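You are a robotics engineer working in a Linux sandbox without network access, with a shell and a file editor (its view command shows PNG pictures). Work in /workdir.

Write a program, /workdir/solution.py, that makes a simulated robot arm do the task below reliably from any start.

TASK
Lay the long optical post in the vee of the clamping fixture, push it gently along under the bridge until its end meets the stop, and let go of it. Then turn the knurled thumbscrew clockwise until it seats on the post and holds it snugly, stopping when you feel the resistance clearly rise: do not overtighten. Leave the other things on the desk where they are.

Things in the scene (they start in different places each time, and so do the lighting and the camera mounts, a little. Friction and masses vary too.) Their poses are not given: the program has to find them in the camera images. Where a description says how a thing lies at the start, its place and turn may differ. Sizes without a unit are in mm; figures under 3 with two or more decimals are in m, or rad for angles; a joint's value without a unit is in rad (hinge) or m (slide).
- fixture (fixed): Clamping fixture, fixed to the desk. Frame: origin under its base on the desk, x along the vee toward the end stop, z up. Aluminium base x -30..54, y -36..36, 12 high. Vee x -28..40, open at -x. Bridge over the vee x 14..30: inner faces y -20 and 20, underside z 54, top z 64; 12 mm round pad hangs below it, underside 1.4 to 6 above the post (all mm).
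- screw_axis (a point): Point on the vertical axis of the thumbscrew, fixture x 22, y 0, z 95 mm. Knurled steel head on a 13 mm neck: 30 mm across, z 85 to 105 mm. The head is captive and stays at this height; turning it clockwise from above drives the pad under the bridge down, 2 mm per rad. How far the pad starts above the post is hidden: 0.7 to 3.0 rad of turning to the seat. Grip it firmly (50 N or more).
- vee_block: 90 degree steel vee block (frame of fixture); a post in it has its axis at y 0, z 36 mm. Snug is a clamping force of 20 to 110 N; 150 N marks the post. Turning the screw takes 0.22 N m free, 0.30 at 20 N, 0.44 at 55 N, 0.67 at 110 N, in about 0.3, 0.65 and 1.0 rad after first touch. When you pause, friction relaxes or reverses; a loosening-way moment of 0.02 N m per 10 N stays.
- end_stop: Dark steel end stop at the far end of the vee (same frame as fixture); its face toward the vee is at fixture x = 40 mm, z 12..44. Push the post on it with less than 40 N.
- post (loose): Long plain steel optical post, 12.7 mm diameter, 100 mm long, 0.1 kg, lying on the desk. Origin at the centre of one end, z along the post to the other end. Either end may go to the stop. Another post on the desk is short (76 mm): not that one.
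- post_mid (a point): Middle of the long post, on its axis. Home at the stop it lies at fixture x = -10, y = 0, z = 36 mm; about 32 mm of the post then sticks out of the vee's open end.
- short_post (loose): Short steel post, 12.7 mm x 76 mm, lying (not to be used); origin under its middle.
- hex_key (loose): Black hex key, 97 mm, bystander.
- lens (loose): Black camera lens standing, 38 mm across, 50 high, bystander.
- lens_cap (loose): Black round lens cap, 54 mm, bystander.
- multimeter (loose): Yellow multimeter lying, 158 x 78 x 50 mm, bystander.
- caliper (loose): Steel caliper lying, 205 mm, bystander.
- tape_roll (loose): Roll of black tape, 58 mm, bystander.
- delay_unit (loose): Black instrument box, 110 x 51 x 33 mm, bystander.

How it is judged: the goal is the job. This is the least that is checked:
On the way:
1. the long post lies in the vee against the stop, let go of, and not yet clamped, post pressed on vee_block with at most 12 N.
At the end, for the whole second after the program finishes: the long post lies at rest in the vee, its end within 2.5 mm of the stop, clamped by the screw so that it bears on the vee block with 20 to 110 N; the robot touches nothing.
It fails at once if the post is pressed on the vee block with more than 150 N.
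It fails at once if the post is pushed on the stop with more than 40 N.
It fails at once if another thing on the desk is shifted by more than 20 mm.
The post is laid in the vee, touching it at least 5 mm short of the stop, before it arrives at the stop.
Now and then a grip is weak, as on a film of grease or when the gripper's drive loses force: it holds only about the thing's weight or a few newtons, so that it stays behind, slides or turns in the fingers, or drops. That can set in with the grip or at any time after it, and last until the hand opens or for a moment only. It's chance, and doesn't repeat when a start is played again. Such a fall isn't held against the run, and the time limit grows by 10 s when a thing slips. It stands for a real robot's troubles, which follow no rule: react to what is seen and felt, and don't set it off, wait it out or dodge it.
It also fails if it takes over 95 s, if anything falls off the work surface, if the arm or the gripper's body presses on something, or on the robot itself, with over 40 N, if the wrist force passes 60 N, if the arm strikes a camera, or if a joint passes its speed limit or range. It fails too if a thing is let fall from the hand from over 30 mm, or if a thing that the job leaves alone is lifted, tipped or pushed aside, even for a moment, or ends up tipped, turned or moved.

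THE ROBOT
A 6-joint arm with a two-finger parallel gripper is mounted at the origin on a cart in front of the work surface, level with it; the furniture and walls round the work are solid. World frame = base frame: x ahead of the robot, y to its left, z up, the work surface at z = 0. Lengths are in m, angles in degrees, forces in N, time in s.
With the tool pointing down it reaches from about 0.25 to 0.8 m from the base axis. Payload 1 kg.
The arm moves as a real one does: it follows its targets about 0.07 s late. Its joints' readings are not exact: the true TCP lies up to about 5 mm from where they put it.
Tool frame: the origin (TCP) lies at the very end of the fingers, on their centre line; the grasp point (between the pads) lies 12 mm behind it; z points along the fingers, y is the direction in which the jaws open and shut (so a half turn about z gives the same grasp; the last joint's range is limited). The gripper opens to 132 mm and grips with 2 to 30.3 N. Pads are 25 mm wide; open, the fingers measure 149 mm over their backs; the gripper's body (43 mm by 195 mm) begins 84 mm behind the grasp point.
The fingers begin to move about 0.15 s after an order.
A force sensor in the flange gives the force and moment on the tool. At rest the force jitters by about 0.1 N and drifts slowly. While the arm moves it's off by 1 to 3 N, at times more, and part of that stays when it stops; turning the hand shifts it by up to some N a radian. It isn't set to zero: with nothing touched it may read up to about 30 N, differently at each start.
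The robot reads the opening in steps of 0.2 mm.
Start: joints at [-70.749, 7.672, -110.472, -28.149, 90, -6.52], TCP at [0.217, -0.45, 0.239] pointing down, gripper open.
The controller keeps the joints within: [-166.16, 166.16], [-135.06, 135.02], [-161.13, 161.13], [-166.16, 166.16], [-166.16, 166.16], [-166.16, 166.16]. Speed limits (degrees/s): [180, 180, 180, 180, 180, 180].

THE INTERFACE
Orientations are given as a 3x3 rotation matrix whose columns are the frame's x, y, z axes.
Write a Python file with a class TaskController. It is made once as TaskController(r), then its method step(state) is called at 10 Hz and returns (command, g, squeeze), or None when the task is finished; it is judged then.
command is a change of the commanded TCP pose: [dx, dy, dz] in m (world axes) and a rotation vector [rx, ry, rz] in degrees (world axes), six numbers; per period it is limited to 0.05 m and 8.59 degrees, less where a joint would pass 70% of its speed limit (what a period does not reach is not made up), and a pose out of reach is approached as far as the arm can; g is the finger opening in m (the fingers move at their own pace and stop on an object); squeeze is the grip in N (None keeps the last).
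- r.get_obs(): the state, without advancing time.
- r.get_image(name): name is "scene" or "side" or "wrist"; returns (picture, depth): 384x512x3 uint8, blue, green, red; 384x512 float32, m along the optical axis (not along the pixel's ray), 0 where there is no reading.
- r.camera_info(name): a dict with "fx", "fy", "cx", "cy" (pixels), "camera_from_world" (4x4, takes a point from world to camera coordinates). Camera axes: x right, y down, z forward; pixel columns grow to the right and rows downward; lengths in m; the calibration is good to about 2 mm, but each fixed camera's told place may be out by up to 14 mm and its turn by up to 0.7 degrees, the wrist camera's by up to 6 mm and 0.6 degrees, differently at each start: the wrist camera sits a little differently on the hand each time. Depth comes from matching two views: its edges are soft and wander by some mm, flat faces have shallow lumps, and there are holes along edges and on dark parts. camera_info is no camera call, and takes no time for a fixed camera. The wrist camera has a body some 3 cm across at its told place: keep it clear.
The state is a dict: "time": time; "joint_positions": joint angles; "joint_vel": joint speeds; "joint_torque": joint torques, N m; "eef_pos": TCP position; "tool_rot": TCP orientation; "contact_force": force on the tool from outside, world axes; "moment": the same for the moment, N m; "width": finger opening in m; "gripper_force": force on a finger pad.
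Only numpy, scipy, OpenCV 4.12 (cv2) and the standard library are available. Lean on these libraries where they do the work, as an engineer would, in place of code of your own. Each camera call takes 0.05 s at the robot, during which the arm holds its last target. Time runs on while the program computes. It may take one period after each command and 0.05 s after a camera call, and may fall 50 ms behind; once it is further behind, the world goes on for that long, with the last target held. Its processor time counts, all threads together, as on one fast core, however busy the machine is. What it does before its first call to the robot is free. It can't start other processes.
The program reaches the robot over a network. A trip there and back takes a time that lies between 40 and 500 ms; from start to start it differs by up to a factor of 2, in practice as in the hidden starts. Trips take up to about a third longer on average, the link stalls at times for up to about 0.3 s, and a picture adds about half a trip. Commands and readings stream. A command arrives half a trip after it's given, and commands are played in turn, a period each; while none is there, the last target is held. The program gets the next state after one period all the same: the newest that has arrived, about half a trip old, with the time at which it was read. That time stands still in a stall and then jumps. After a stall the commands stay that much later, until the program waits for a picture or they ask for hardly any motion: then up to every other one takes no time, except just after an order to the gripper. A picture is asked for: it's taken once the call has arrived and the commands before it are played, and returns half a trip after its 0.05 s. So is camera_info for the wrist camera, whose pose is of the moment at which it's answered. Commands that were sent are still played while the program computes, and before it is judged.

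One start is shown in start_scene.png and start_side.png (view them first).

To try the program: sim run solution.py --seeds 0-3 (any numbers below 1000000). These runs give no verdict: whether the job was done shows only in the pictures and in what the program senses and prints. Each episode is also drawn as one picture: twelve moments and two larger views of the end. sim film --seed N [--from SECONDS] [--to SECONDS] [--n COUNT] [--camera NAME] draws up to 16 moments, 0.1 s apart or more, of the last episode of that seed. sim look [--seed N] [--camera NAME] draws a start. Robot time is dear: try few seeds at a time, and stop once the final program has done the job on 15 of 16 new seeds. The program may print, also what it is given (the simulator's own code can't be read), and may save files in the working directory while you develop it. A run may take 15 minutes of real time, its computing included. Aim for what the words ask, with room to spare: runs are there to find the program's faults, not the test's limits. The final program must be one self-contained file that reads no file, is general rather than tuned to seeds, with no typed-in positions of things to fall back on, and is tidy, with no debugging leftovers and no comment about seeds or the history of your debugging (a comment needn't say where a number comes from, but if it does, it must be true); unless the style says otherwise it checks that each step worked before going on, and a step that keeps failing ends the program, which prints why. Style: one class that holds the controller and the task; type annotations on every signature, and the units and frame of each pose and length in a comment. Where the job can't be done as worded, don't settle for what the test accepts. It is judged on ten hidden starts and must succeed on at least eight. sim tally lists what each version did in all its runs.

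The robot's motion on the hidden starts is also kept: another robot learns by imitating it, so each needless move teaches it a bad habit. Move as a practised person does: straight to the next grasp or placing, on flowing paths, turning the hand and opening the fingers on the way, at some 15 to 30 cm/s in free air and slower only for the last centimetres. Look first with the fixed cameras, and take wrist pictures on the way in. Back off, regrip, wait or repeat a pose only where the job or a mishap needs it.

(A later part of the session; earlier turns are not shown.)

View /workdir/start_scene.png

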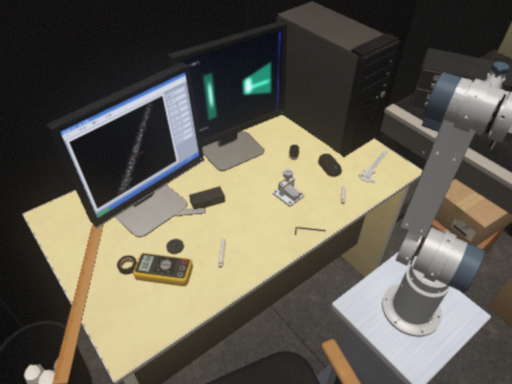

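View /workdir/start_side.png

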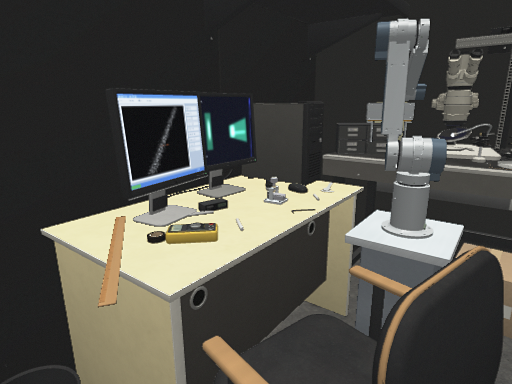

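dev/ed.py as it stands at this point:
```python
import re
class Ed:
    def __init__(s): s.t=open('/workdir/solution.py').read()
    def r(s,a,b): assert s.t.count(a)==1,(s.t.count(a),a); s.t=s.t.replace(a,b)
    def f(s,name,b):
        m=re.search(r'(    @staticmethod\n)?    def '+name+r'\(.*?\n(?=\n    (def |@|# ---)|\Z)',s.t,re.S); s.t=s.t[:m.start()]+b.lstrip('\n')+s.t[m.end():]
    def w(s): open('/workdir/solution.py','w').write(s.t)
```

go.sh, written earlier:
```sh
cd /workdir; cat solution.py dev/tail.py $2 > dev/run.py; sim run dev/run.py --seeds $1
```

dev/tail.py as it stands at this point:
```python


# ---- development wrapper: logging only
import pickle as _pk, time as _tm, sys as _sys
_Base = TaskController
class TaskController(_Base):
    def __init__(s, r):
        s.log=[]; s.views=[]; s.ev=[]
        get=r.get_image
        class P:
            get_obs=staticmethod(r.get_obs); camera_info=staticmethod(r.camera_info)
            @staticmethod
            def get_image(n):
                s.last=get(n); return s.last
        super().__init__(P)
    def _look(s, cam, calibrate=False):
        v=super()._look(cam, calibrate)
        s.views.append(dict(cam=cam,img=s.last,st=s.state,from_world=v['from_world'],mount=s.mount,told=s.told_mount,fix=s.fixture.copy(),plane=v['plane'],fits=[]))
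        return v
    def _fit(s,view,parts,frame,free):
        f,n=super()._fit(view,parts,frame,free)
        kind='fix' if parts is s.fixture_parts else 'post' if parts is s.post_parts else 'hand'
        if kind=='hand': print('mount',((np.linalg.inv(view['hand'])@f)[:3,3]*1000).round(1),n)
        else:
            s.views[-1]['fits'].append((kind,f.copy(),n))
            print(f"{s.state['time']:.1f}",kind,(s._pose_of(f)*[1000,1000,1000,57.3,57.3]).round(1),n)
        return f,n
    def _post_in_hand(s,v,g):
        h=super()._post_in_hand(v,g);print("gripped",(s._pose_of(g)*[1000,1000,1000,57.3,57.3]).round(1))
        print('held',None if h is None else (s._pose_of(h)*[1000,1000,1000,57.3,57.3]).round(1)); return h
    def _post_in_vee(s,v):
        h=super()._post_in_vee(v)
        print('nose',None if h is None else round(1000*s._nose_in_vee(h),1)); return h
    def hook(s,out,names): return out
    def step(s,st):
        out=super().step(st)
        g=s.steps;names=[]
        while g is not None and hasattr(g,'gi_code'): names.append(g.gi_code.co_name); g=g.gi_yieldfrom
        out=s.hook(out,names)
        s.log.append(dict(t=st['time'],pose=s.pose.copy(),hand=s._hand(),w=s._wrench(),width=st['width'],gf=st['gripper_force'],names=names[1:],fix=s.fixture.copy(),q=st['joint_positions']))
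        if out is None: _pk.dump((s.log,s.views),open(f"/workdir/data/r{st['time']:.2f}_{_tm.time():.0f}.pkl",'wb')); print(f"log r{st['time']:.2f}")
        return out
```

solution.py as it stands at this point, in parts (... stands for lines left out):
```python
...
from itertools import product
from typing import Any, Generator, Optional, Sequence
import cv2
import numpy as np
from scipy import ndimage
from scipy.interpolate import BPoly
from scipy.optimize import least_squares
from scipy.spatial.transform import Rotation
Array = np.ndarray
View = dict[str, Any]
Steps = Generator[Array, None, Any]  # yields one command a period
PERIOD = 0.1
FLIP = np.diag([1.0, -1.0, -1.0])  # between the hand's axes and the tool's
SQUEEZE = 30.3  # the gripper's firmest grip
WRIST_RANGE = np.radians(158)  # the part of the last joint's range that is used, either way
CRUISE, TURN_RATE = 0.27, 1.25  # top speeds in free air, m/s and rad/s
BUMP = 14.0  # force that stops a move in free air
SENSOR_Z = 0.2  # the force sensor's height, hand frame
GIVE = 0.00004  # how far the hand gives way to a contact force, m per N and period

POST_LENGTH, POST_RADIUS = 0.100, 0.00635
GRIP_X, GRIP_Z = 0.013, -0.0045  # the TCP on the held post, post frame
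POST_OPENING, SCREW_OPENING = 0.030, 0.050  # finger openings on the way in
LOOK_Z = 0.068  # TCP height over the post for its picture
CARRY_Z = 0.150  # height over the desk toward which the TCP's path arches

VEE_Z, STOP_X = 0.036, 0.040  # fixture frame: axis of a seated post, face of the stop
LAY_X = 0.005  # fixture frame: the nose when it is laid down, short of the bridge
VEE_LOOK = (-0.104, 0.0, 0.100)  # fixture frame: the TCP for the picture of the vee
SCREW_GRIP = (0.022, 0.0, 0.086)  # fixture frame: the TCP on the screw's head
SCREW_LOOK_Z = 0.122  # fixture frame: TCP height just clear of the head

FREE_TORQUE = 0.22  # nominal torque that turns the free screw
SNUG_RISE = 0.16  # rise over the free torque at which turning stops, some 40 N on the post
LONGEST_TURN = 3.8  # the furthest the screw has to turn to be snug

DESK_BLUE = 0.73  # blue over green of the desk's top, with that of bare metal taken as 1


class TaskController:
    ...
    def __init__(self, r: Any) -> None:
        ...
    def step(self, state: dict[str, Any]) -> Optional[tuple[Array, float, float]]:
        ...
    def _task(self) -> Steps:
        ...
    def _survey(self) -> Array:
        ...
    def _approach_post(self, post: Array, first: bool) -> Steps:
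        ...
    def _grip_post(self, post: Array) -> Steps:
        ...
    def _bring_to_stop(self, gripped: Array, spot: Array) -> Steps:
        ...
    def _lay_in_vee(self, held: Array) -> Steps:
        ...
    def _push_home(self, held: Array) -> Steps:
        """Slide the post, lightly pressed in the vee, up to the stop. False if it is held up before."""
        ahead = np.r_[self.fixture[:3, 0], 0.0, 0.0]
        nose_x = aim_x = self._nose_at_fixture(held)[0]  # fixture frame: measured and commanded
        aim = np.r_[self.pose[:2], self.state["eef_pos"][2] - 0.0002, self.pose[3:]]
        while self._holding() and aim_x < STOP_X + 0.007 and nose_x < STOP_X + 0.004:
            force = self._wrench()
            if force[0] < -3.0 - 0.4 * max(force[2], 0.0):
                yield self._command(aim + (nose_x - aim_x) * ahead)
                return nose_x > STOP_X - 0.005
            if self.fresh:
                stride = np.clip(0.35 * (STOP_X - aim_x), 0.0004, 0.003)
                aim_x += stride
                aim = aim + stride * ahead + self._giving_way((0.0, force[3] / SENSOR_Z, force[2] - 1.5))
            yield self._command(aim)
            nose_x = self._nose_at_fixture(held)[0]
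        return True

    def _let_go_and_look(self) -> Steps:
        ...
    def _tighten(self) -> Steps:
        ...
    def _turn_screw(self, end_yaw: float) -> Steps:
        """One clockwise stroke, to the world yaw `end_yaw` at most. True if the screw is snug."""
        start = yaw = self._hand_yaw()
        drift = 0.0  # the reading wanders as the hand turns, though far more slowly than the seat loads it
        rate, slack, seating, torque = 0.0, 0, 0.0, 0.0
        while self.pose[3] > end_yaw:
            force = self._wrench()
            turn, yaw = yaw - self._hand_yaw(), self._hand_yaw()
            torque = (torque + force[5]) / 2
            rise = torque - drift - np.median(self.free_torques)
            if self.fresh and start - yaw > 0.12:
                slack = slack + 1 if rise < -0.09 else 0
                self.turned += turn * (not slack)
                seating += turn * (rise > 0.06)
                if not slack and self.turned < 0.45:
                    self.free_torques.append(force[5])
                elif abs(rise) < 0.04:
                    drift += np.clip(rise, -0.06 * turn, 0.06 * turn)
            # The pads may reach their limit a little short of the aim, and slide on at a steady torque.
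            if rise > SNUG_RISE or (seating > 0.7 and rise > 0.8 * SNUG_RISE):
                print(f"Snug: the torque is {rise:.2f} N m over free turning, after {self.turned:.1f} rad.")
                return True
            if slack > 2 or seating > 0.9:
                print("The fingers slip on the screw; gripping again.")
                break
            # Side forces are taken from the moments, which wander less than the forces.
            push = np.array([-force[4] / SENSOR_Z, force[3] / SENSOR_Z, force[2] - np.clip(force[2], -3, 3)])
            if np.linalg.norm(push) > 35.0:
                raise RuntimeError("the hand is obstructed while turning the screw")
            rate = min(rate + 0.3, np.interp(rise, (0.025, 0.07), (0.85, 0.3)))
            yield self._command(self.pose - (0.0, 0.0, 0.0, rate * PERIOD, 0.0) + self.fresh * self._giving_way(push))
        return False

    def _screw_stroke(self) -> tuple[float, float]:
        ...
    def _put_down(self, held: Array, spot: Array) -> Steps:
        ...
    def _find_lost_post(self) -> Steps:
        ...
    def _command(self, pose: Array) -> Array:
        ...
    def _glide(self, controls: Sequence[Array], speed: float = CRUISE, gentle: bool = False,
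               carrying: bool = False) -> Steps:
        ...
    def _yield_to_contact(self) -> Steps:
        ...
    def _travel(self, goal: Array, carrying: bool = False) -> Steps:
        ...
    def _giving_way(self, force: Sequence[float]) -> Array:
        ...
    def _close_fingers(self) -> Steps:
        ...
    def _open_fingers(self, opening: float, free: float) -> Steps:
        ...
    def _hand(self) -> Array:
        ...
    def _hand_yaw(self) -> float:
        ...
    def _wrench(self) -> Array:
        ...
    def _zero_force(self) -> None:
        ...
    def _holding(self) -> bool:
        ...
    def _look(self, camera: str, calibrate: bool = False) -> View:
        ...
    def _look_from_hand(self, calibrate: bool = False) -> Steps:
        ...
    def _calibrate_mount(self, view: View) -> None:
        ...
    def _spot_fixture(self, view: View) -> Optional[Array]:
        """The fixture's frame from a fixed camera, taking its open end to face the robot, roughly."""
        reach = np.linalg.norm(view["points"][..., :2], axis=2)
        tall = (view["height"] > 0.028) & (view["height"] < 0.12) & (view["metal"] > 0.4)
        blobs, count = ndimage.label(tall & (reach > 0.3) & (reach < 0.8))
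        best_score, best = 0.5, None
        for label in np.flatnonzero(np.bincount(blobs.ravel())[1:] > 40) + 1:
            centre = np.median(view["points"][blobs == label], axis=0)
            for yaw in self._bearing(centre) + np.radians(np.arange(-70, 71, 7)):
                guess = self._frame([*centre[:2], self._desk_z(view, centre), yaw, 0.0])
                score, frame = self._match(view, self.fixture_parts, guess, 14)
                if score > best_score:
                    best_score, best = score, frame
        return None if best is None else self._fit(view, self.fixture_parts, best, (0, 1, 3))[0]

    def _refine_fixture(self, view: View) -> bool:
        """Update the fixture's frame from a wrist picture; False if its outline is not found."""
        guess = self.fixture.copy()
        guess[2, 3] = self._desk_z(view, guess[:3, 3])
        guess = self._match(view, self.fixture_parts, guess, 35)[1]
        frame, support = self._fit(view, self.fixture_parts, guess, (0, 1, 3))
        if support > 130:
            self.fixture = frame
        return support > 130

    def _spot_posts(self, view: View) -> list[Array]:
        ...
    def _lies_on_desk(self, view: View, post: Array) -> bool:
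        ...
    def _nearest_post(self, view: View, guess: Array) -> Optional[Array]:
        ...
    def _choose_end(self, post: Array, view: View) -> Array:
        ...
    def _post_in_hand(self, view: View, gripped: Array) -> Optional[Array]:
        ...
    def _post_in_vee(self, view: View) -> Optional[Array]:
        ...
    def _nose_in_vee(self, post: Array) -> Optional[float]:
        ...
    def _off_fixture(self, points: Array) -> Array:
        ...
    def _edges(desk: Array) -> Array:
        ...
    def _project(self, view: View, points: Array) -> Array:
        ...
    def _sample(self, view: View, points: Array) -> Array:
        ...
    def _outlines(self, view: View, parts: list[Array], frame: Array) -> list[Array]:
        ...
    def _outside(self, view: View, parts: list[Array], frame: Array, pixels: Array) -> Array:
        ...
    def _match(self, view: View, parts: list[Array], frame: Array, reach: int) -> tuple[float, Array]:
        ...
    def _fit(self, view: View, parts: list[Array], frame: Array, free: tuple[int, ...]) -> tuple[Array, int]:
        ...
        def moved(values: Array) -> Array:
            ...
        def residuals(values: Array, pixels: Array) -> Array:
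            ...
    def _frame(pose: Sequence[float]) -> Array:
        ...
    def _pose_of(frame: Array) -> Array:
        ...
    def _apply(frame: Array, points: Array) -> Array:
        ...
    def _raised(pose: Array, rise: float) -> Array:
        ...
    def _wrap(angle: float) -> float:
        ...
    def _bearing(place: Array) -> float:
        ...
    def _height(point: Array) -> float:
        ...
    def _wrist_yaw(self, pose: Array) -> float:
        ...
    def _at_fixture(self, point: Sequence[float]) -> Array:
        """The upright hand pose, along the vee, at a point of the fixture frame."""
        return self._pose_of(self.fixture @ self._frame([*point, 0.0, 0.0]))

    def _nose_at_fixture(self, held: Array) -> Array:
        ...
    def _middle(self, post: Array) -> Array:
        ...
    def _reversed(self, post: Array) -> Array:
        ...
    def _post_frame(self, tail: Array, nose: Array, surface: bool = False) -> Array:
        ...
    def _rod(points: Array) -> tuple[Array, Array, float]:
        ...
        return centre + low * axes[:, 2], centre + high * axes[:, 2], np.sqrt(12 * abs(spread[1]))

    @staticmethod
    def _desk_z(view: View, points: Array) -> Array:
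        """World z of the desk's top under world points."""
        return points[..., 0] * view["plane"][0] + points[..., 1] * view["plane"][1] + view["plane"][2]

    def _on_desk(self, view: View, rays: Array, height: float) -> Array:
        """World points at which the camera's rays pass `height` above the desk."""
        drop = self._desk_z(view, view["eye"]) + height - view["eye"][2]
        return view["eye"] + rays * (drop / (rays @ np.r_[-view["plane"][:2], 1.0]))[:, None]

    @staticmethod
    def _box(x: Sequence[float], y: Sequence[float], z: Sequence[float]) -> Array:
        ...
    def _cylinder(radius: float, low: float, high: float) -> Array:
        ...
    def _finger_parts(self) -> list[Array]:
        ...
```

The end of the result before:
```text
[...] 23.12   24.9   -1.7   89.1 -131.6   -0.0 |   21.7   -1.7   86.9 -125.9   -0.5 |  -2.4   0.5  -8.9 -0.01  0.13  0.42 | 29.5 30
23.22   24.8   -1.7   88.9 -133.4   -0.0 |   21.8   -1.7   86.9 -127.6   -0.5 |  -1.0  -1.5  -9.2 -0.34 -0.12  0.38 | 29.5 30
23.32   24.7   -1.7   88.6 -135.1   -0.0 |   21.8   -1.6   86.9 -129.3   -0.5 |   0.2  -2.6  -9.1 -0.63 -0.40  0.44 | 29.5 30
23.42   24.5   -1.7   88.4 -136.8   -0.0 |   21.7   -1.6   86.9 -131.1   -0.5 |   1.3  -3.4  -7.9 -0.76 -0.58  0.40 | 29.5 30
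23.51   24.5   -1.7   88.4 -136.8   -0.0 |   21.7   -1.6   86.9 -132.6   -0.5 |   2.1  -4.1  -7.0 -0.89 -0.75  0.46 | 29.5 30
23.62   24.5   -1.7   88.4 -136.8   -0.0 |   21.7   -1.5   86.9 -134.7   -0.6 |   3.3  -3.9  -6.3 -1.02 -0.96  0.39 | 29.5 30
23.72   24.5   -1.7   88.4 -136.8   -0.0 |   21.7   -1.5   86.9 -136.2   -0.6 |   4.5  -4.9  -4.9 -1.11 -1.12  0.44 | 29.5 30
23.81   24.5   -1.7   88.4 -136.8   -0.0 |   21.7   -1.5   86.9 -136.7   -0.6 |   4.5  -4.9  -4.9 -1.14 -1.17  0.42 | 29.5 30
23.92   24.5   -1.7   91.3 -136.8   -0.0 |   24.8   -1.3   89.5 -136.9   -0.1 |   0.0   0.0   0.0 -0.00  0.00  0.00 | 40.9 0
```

```bash
cd /workdir; cat > dev/p2.py <<'E'
from ed import Ed
e=Ed()
e.r('''GIVE = 0.00004  # how far the hand gives way to a contact force, m per N and period
''','')
e.f('_giving_way','''
    def _giving_way(self, force: Sequence[float], give: float) -> Array:
        """One period's change of pose that gives way to a force (hand axes), by `give` m per N."""
        return np.r_[give * self._hand()[:3, :3] @ force, 0.0, 0.0] * self.fresh
''')
e.r('''            if self.fresh:
                stride = np.clip(0.35 * (STOP_X - aim_x), 0.0004, 0.003)
                aim_x += stride
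                aim = aim + stride * ahead + self._giving_way((0.0, force[3] / SENSOR_Z, force[2] - 1.5))
''','''            stride = np.clip(0.5 * (STOP_X - 0.0005 - aim_x), 0.0004, 0.0017) * self.fresh
            aim_x += stride
            aim = aim + stride * ahead + self._giving_way((0.0, force[3] / SENSOR_Z, force[2] - 1.8), 5e-5)
''')
e.r('''            push = np.array([-force[4] / SENSOR_Z, force[3] / SENSOR_Z, force[2] - np.clip(force[2], -3, 3)])
            if np.linalg.norm(push) > 35.0:
''','''            push = np.array([-force[4] / SENSOR_Z, force[3] / SENSOR_Z, force[2]])
            if np.linalg.norm(push) > 45.0:
''')
e.r('''            yield self._command(self.pose - (0.0, 0.0, 0.0, rate * PERIOD, 0.0) + self.fresh * self._giving_way(push))
''','''            push *= 1 - 7.0 / max(np.linalg.norm(push), 7.0)  # less than this would not move the arm's joints
            yield self._command(self.pose - (0.0, 0.0, 0.0, rate * PERIOD, 0.0) + self._giving_way(push, 2.5e-5))
''')
e.r("SNUG_RISE = 0.16","SNUG_RISE = 0.15");e.r("seating > 0.7 and","seating > 0.6 and")
e.r('''        guess = self.fixture.copy()
        guess[2, 3] = self._desk_z(view, guess[:3, 3])
        guess = self._match''','''        x, y, _, yaw, _ = self._pose_of(self.fixture)
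        guess = self._standing(view, x, y, yaw)
        guess = self._match''')
e.r('''                guess = self._frame([*centre[:2], self._desk_z(view, centre), yaw, 0.0])
                score, frame = self._match(view, self.fixture_parts, guess, 14)''','''                score, frame = self._match(view, self.fixture_parts, self._standing(view, *centre[:2], yaw), 14)''')
e.r('''    def _on_desk(''','''    def _standing(self, view: View, x: float, y: float, yaw: float) -> Array:
        """A frame on the desk's top at this world place and yaw, tilted as the picture shows the desk."""
        frame = self._frame([x, y, self._desk_z(view, np.array([x, y])), yaw, 0.0])
        frame[:3, :3] = Rotation.from_rotvec([view["plane"][1], -view["plane"][0], 0.0]).as_matrix() @ frame[:3, :3]
        return frame

    def _on_desk(''')
e.r("return self._pose_of(self.fixture @ self._frame([*point, 0.0, 0.0]))","return np.r_[self._apply(self.fixture, np.array(point)), self._pose_of(self.fixture)[3], 0.0]")
e.w()
E
python3 dev/p2.py; python3 - <<'E'
s=open('/workdir/dev/tail.py').read()
s=s.replace("        if out is None: _pk","        if out is None: s.report()\n        if out is None: _pk")
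s=s.replace("    def hook(",'''    def slot(s,V):
        g=np.linspace(-.012,.012,97);X,Y=np.meshgrid(g,g);P=np.stack([X+.022,Y,X*0+.105],-1)
        uv=s._project(dict(from_world=V['from_world'],focal=np.array([s.wrist_info['fx']]*2),centre=np.array([s.wrist_info['cx'],s.wrist_info['cy']])),s._apply(V['fix2'],P)).astype('f')
        im=cv2.remap(V['img'][0][...,1],uv[...,0],uv[...,1],1).astype('f');m=(im<.7*np.median(im))&(np.hypot(X,Y)<.012)
        w,v=np.linalg.eigh(np.cov(X[m],Y[m]));return np.arctan2(v[1,1],v[0,1])
    def report(s):
        try:
            T=[l for l in s.log if l['names'][-1:]==['_turn_screw']]
            P=[l for l in s.log if '_push_home' in l['names'] or l['names']==['_let_go_and_look','_open_fingers']]
            print('push: peak',round(max(-l['w'][0] for l in P),1),'side',round(max(abs(l['w'][1]) for l in P),1),'down',round(max(l['w'][2] for l in P),1))
            if not T: return
            a=s.views[-1];a['fix2']=s.fixture.copy()
            s.robot.get_image('wrist');v=s._look('wrist');s._refine_fixture(v);b=s.views[-1];b['fix2']=s.fixture.copy();s._post_in_vee(v)
            hand=T[0]['pose'][3]+.03-T[-1]['pose'][3];d=s.slot(a)-s.slot(b);slip=(hand-d+.5)%np.pi-.5
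            yaw=np.unwrap([s._pose_of(l['hand'])[3] for l in T]);ang=yaw[0]-yaw;tq=np.array([l['w'][5] for l in T])
            A=np.zeros((2*len(T),4));A[::2,0]=A[1::2,1]=1;A[::2,2]=A[1::2,3]=np.cos(yaw);A[1::2,2]=np.sin(yaw);A[::2,3]=-np.sin(yaw)
            c=np.linalg.lstsq(A,np.array([l['hand'][:2,3] for l in T]).ravel(),rcond=None)[0]
            print('hand',round(hand,2),'slip',round(slip,2),'ecc',(c[2:]*1000).round(1),'gripF',T[0]['w'][:3].round(),'maxF',round(max(np.linalg.norm(l['w'][:3]) for l in T)))
            print('tq back from end',np.interp(hand-np.r_[2.5,2,1.5,1.2,1,.9,.8,.7,.6,.5,.4,.3,.2,.1],ang,tq).round(2),'free',np.median(s.free_torques).round(2))
        except Exception as x: print('report failed',repr(x))
    def hook(''')
s=s.replace("_Base = Task","np.set_printoptions(suppress=True,linewidth=200)\n_Base = Task")
open('/workdir/dev/tail.py','w').write(s)
E
bash dev/go.sh 1-8 | grep -v -e ' post \[' -e drawn -e gripped
```

```text
seed 1: ran (25.43 s, 0.64 s of it while the program computed)
  peaks (forces smoothed over 0.04 s; joint_speed as a share of its limit): {'wrist_N': 30.26, 'joint_speed': 0.38}
  printed:
    0.2 fix [495.4 127.7  -4.7  23.4  -0.3] 118
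    mount [-3.4  4.7 -1.1] 380
    8.4 fix [489.2 126.2   4.4  18.4  -0. ] 278
    held [-8.6 -0.5  4.5  0.1  0.2]
    16.1 fix [489.2 126.1   5.2  19.1  -0. ] 430
    nose 40.2
    Snug: the torque is 0.16 N m over free turning, after 3.3 rad.
    push: peak 1.4 side 1.8 down 2.9
    24.0 fix [488.4 125.7   5.2  18.3  -0.4] 499
    nose 40.4
    hand 3.39 slip 0.02 ecc [1. 0.] gripF [-2.  7. 10.] maxF 34
    tq back from end [0.19 0.18 0.18 0.17 0.18 0.21 0.22 0.24 0.27 0.28 0.3  0.28 0.34 0.35] free 0.2
    log r23.74
seed 2: ran (25.08 s, 0.53 s of it while the program computed)
  peaks (forces smoothed over 0.04 s; joint_speed as a share of its limit): {'wrist_N': 36.81, 'joint_speed': 0.4}
  printed:
    0.4 fix [646.7  77.5  -7.4 -18.   -0.1] 112
    mount [-5.  -0.1 -2.9] 175
    7.9 fix [654.2  60.6   5.4 -15.7  -0.1] 274
    held [-12.9  -0.7   4.7   0.4   0.1]
    15.9 fix [655.1  61.6   5.3 -15.6  -0.3] 429
    nose 40.1
    Snug: the torque is 0.16 N m over free turning, after 2.8 rad.
    push: peak 9.9 side 1.6 down 8.4
    23.7 fix [652.2  61.    6.  -15.9   0.1] 436
    nose 40.2
    hand 3.0 slip 0.01 ecc [ 0.2 -0.1] gripF [-5. 25. 27.] maxF 37
    tq back from end [0.23 0.22 0.24 0.25 0.28 0.3  0.32 0.34 0.35 0.36 0.39 0.38 0.39 0.39] free 0.22
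    log r23.14
seed 3: ran (33.27 s, 0.96 s of it while the program computed)
  peaks (forces smoothed over 0.04 s; joint_speed as a share of its limit): {'wrist_N': 36.27, 'joint_speed': 0.52}
  printed:
    0.2 fix [451.   53.5   9.2   4.4  -0.3] 145
    mount [-0.7  0.4  0.9] 574
    8.6 fix [449.6  49.6   3.8   3.8  -0. ] 272
    held [-19.5  -0.4   4.7   0.5   2.3]
    The post has slipped in the fingers; putting it down.
    nose None
    17.3 fix [449.6  49.6   3.6   3.9  -0. ] 273
    held [-9.6 -0.4  4.7  0.4  0.1]
    25.4 fix [449.3  49.6   4.9   4.2   0.1] 439
    nose 40.3
    Snug: the torque is 0.13 N m over free turning, after 1.9 rad.
    push: peak 7.8 side 2.8 down 9.5
    31.8 fix [449.3  49.    4.7   3.6  -0.2] 480
    nose None
    hand 2.07 slip 0.02 ecc [1.6 0.1] gripF [-5. 20. 30.] maxF 36
    tq back from end [-0.03  0.21  0.27  0.28  0.3   0.32  0.33  0.34  0.38  0.39  0.38  0.42  0.42  0.47] free 0.25
    log r31.52
seed 4: ran (45.02 s, 0.98 s of it while the program computed)
  peaks (forces smoothed over 0.04 s; joint_speed as a share of its limit): {'wrist_N': 2.0, 'joint_speed': 0.25}
  printed:
    0.2 fix [651.4  38.7   5.7 -18.4   0.2] 101
    mount [-0.2  0.6 -6.5] 604
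    8.0 fix [659.3  38.    4.8 -16.2   0.1] 264
    held [-25.8  -0.4   4.6   1.    5.7]
    The post has slipped in the fingers; putting it down.
    nose None
    15.8 fix [659.3  38.1   4.8 -16.3   0.1] 266
    held [-25.   -0.3   4.6   0.7   5.8]
    The post has slipped in the fingers; putting it down.
    nose None
    23.6 fix [659.3  38.1   4.9 -16.3   0.1] 268
    held [-12.9  -0.3   4.6   0.9   6.5]
    The post has slipped in the fingers; putting it down.
    nose None
    31.8 fix [659.3  38.    4.8 -16.2   0.1] 266
    held [-13.1  -0.3   4.5   0.8   6.6]
    The post has slipped in the fingers; putting it down.
    nose None
    40.2 fix [659.3  38.1   4.8 -16.3   0.1] 266
    held [-24.9  -0.2   4.7   0.7   5.6]
    The post has slipped in the fingers; putting it down.
    nose None
    Giving up: the post would not stay in the vee against the stop
    report failed ValueError('max() iterable argument is empty')
    log r43.45
seed 5: ran (8.35 s, 0.7 s of it while the program computed)
  peaks (forces smoothed over 0.04 s; joint_speed as a share of its limit): {'wrist_N': 0.73, 'joint_speed': 0.25}
  printed:
    0.4 fix [536.5 141.3   4.2  22.3   0.2] 115
    mount [ 3.1 -0.7 -4.8] 587
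    nose None
    mount [-0.  0. -0.] 590
    nose None
    mount [-0.  0.  0.] 586
    nose None
    Giving up: the wrist camera does not find the long post
    report failed ValueError('max() iterable argument is empty')
    log r6.89
seed 6: ran (56.75 s, 1.18 s of it while the program computed)
  peaks (forces smoothed over 0.04 s; joint_speed as a share of its limit): {'wrist_N': 9.01, 'joint_speed': 0.41}
  printed:
    0.1 fix [465.5 141.7  13.7 -21.   -0.2] 141
    mount [-1.1 -1.3  3.1] 534
    9.1 fix [453.8 129.    3.5 -19.6   0.2] 196
    held [-25.9  -0.3   4.8   0.6   4. ]
    The post has slipped in the fingers; putting it down.
    nose None
    18.4 fix [453.8 129.    3.6 -19.7   0.2] 198
    held [-25.3  -0.5   4.6   0.6   5.9]
    The post has slipped in the fingers; putting it down.
    nose None
    30.5 fix [453.9 129.    3.7 -19.6   0.2] 196
    held [-24.9  -0.7   4.3   0.7   7.2]
    The post has slipped in the fingers; putting it down.
    nose None
    42.4 fix [453.8 129.    3.6 -19.7   0.2] 195
    held [-25.2  -0.2   4.6   0.4   4.1]
    The post has slipped in the fingers; putting it down.
    nose None
    51.4 fix [453.7 129.    3.6 -19.7   0.2] 196
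    held [-25.2  -0.3   4.9   0.8   3.4]
    The post has slipped in the fingers; putting it down.
    nose None
    Giving up: the post would not stay in the vee against the stop
    report failed ValueError('max() iterable argument is empty')
    log r55.12
seed 7: ran (43.89 s, 0.78 s of it while the program computed)
  peaks (forces smoothed over 0.04 s; joint_speed as a share of its limit): {'wrist_N': 26.04, 'joint_speed': 0.23}
  printed:
    0.1 fix [514.6 -26.9  -2.  -11.4   0.1] 104
    mount [-1.1  2.3  0.1] 670
    8.7 fix [529.9 -28.    3.8 -10.7   0.2] 267
    held [-24.8  -0.7   4.6   0.7   3.5]
    The post has slipped in the fingers; putting it down.
    nose None
    17.6 fix [529.9 -28.    3.8 -10.7   0.2] 268
    held [-12.3  -0.6   4.6   0.7   4.5]
    The post has slipped in the fingers; putting it down.
    nose None
    The post is not in the fingers.
    nose None
    30.2 fix [529.9 -28.    3.8 -10.7   0.2] 275
    held [-25.6  -0.4   4.6   0.2   3.8]
    The post has slipped in the fingers; putting it down.
    nose None
    38.8 fix [529.9 -28.    3.8 -10.7   0.2] 271
    held [-25.5  -0.7   4.6   0.7   3.7]
    The post has slipped in the fingers; putting it down.
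    nose None
    Giving up: the post would not stay in the vee against the stop
    report failed ValueError('max() iterable argument is empty')
    log r42.43
seed 8: ran (56.31 s, 0.71 s of it while the program computed)
  peaks (forces smoothed over 0.04 s; joint_speed as a share of its limit): {'wrist_N': 14.09, 'joint_speed': 0.54}
  printed:
    0.2 fix [645.   46.3  12.1  15.9  -0.4] 84
    mount [-2.4  2.9 -1.2] 617
    9.5 fix [632.1  60.5   5.   15.4  -0.2] 273
    held [-13.1  -0.8   4.8   1.3   4.5]
    The post has slipped in the fingers; putting it down.
    nose None
    19.0 fix [632.1  61.2   5.   15.4  -0.1] 279
    held [ 0.5 -0.7  7.2 -0.  16.8]
    The post has slipped in the fingers; putting it down.
    nose None
    28.6 fix [632.2  61.2   5.   15.4  -0.1] 273
    held [-13.9  -0.6   4.5   1.2   3.4]
    The post does not run as it should; drawing it back.
    34.2 fix [631.9  60.9   4.9  15.4  -0.1] 276
    held [-0.9 -0.6  9.4 -0.1 15.3]
    The post has slipped in the fingers; putting it down.
    nose None
    The post is not in the fingers.
    nose None
    50.8 fix [632.2  60.4   4.9  15.4  -0.1] 273
    held [-13.6  -0.6   4.6   0.7   4.2]
    The post has slipped in the fingers; putting it down.
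    nose None
    Giving up: the post would not stay in the vee against the stop
    push: peak 6.1 side 1.9 down 5.9
    log r54.73
8 run
```

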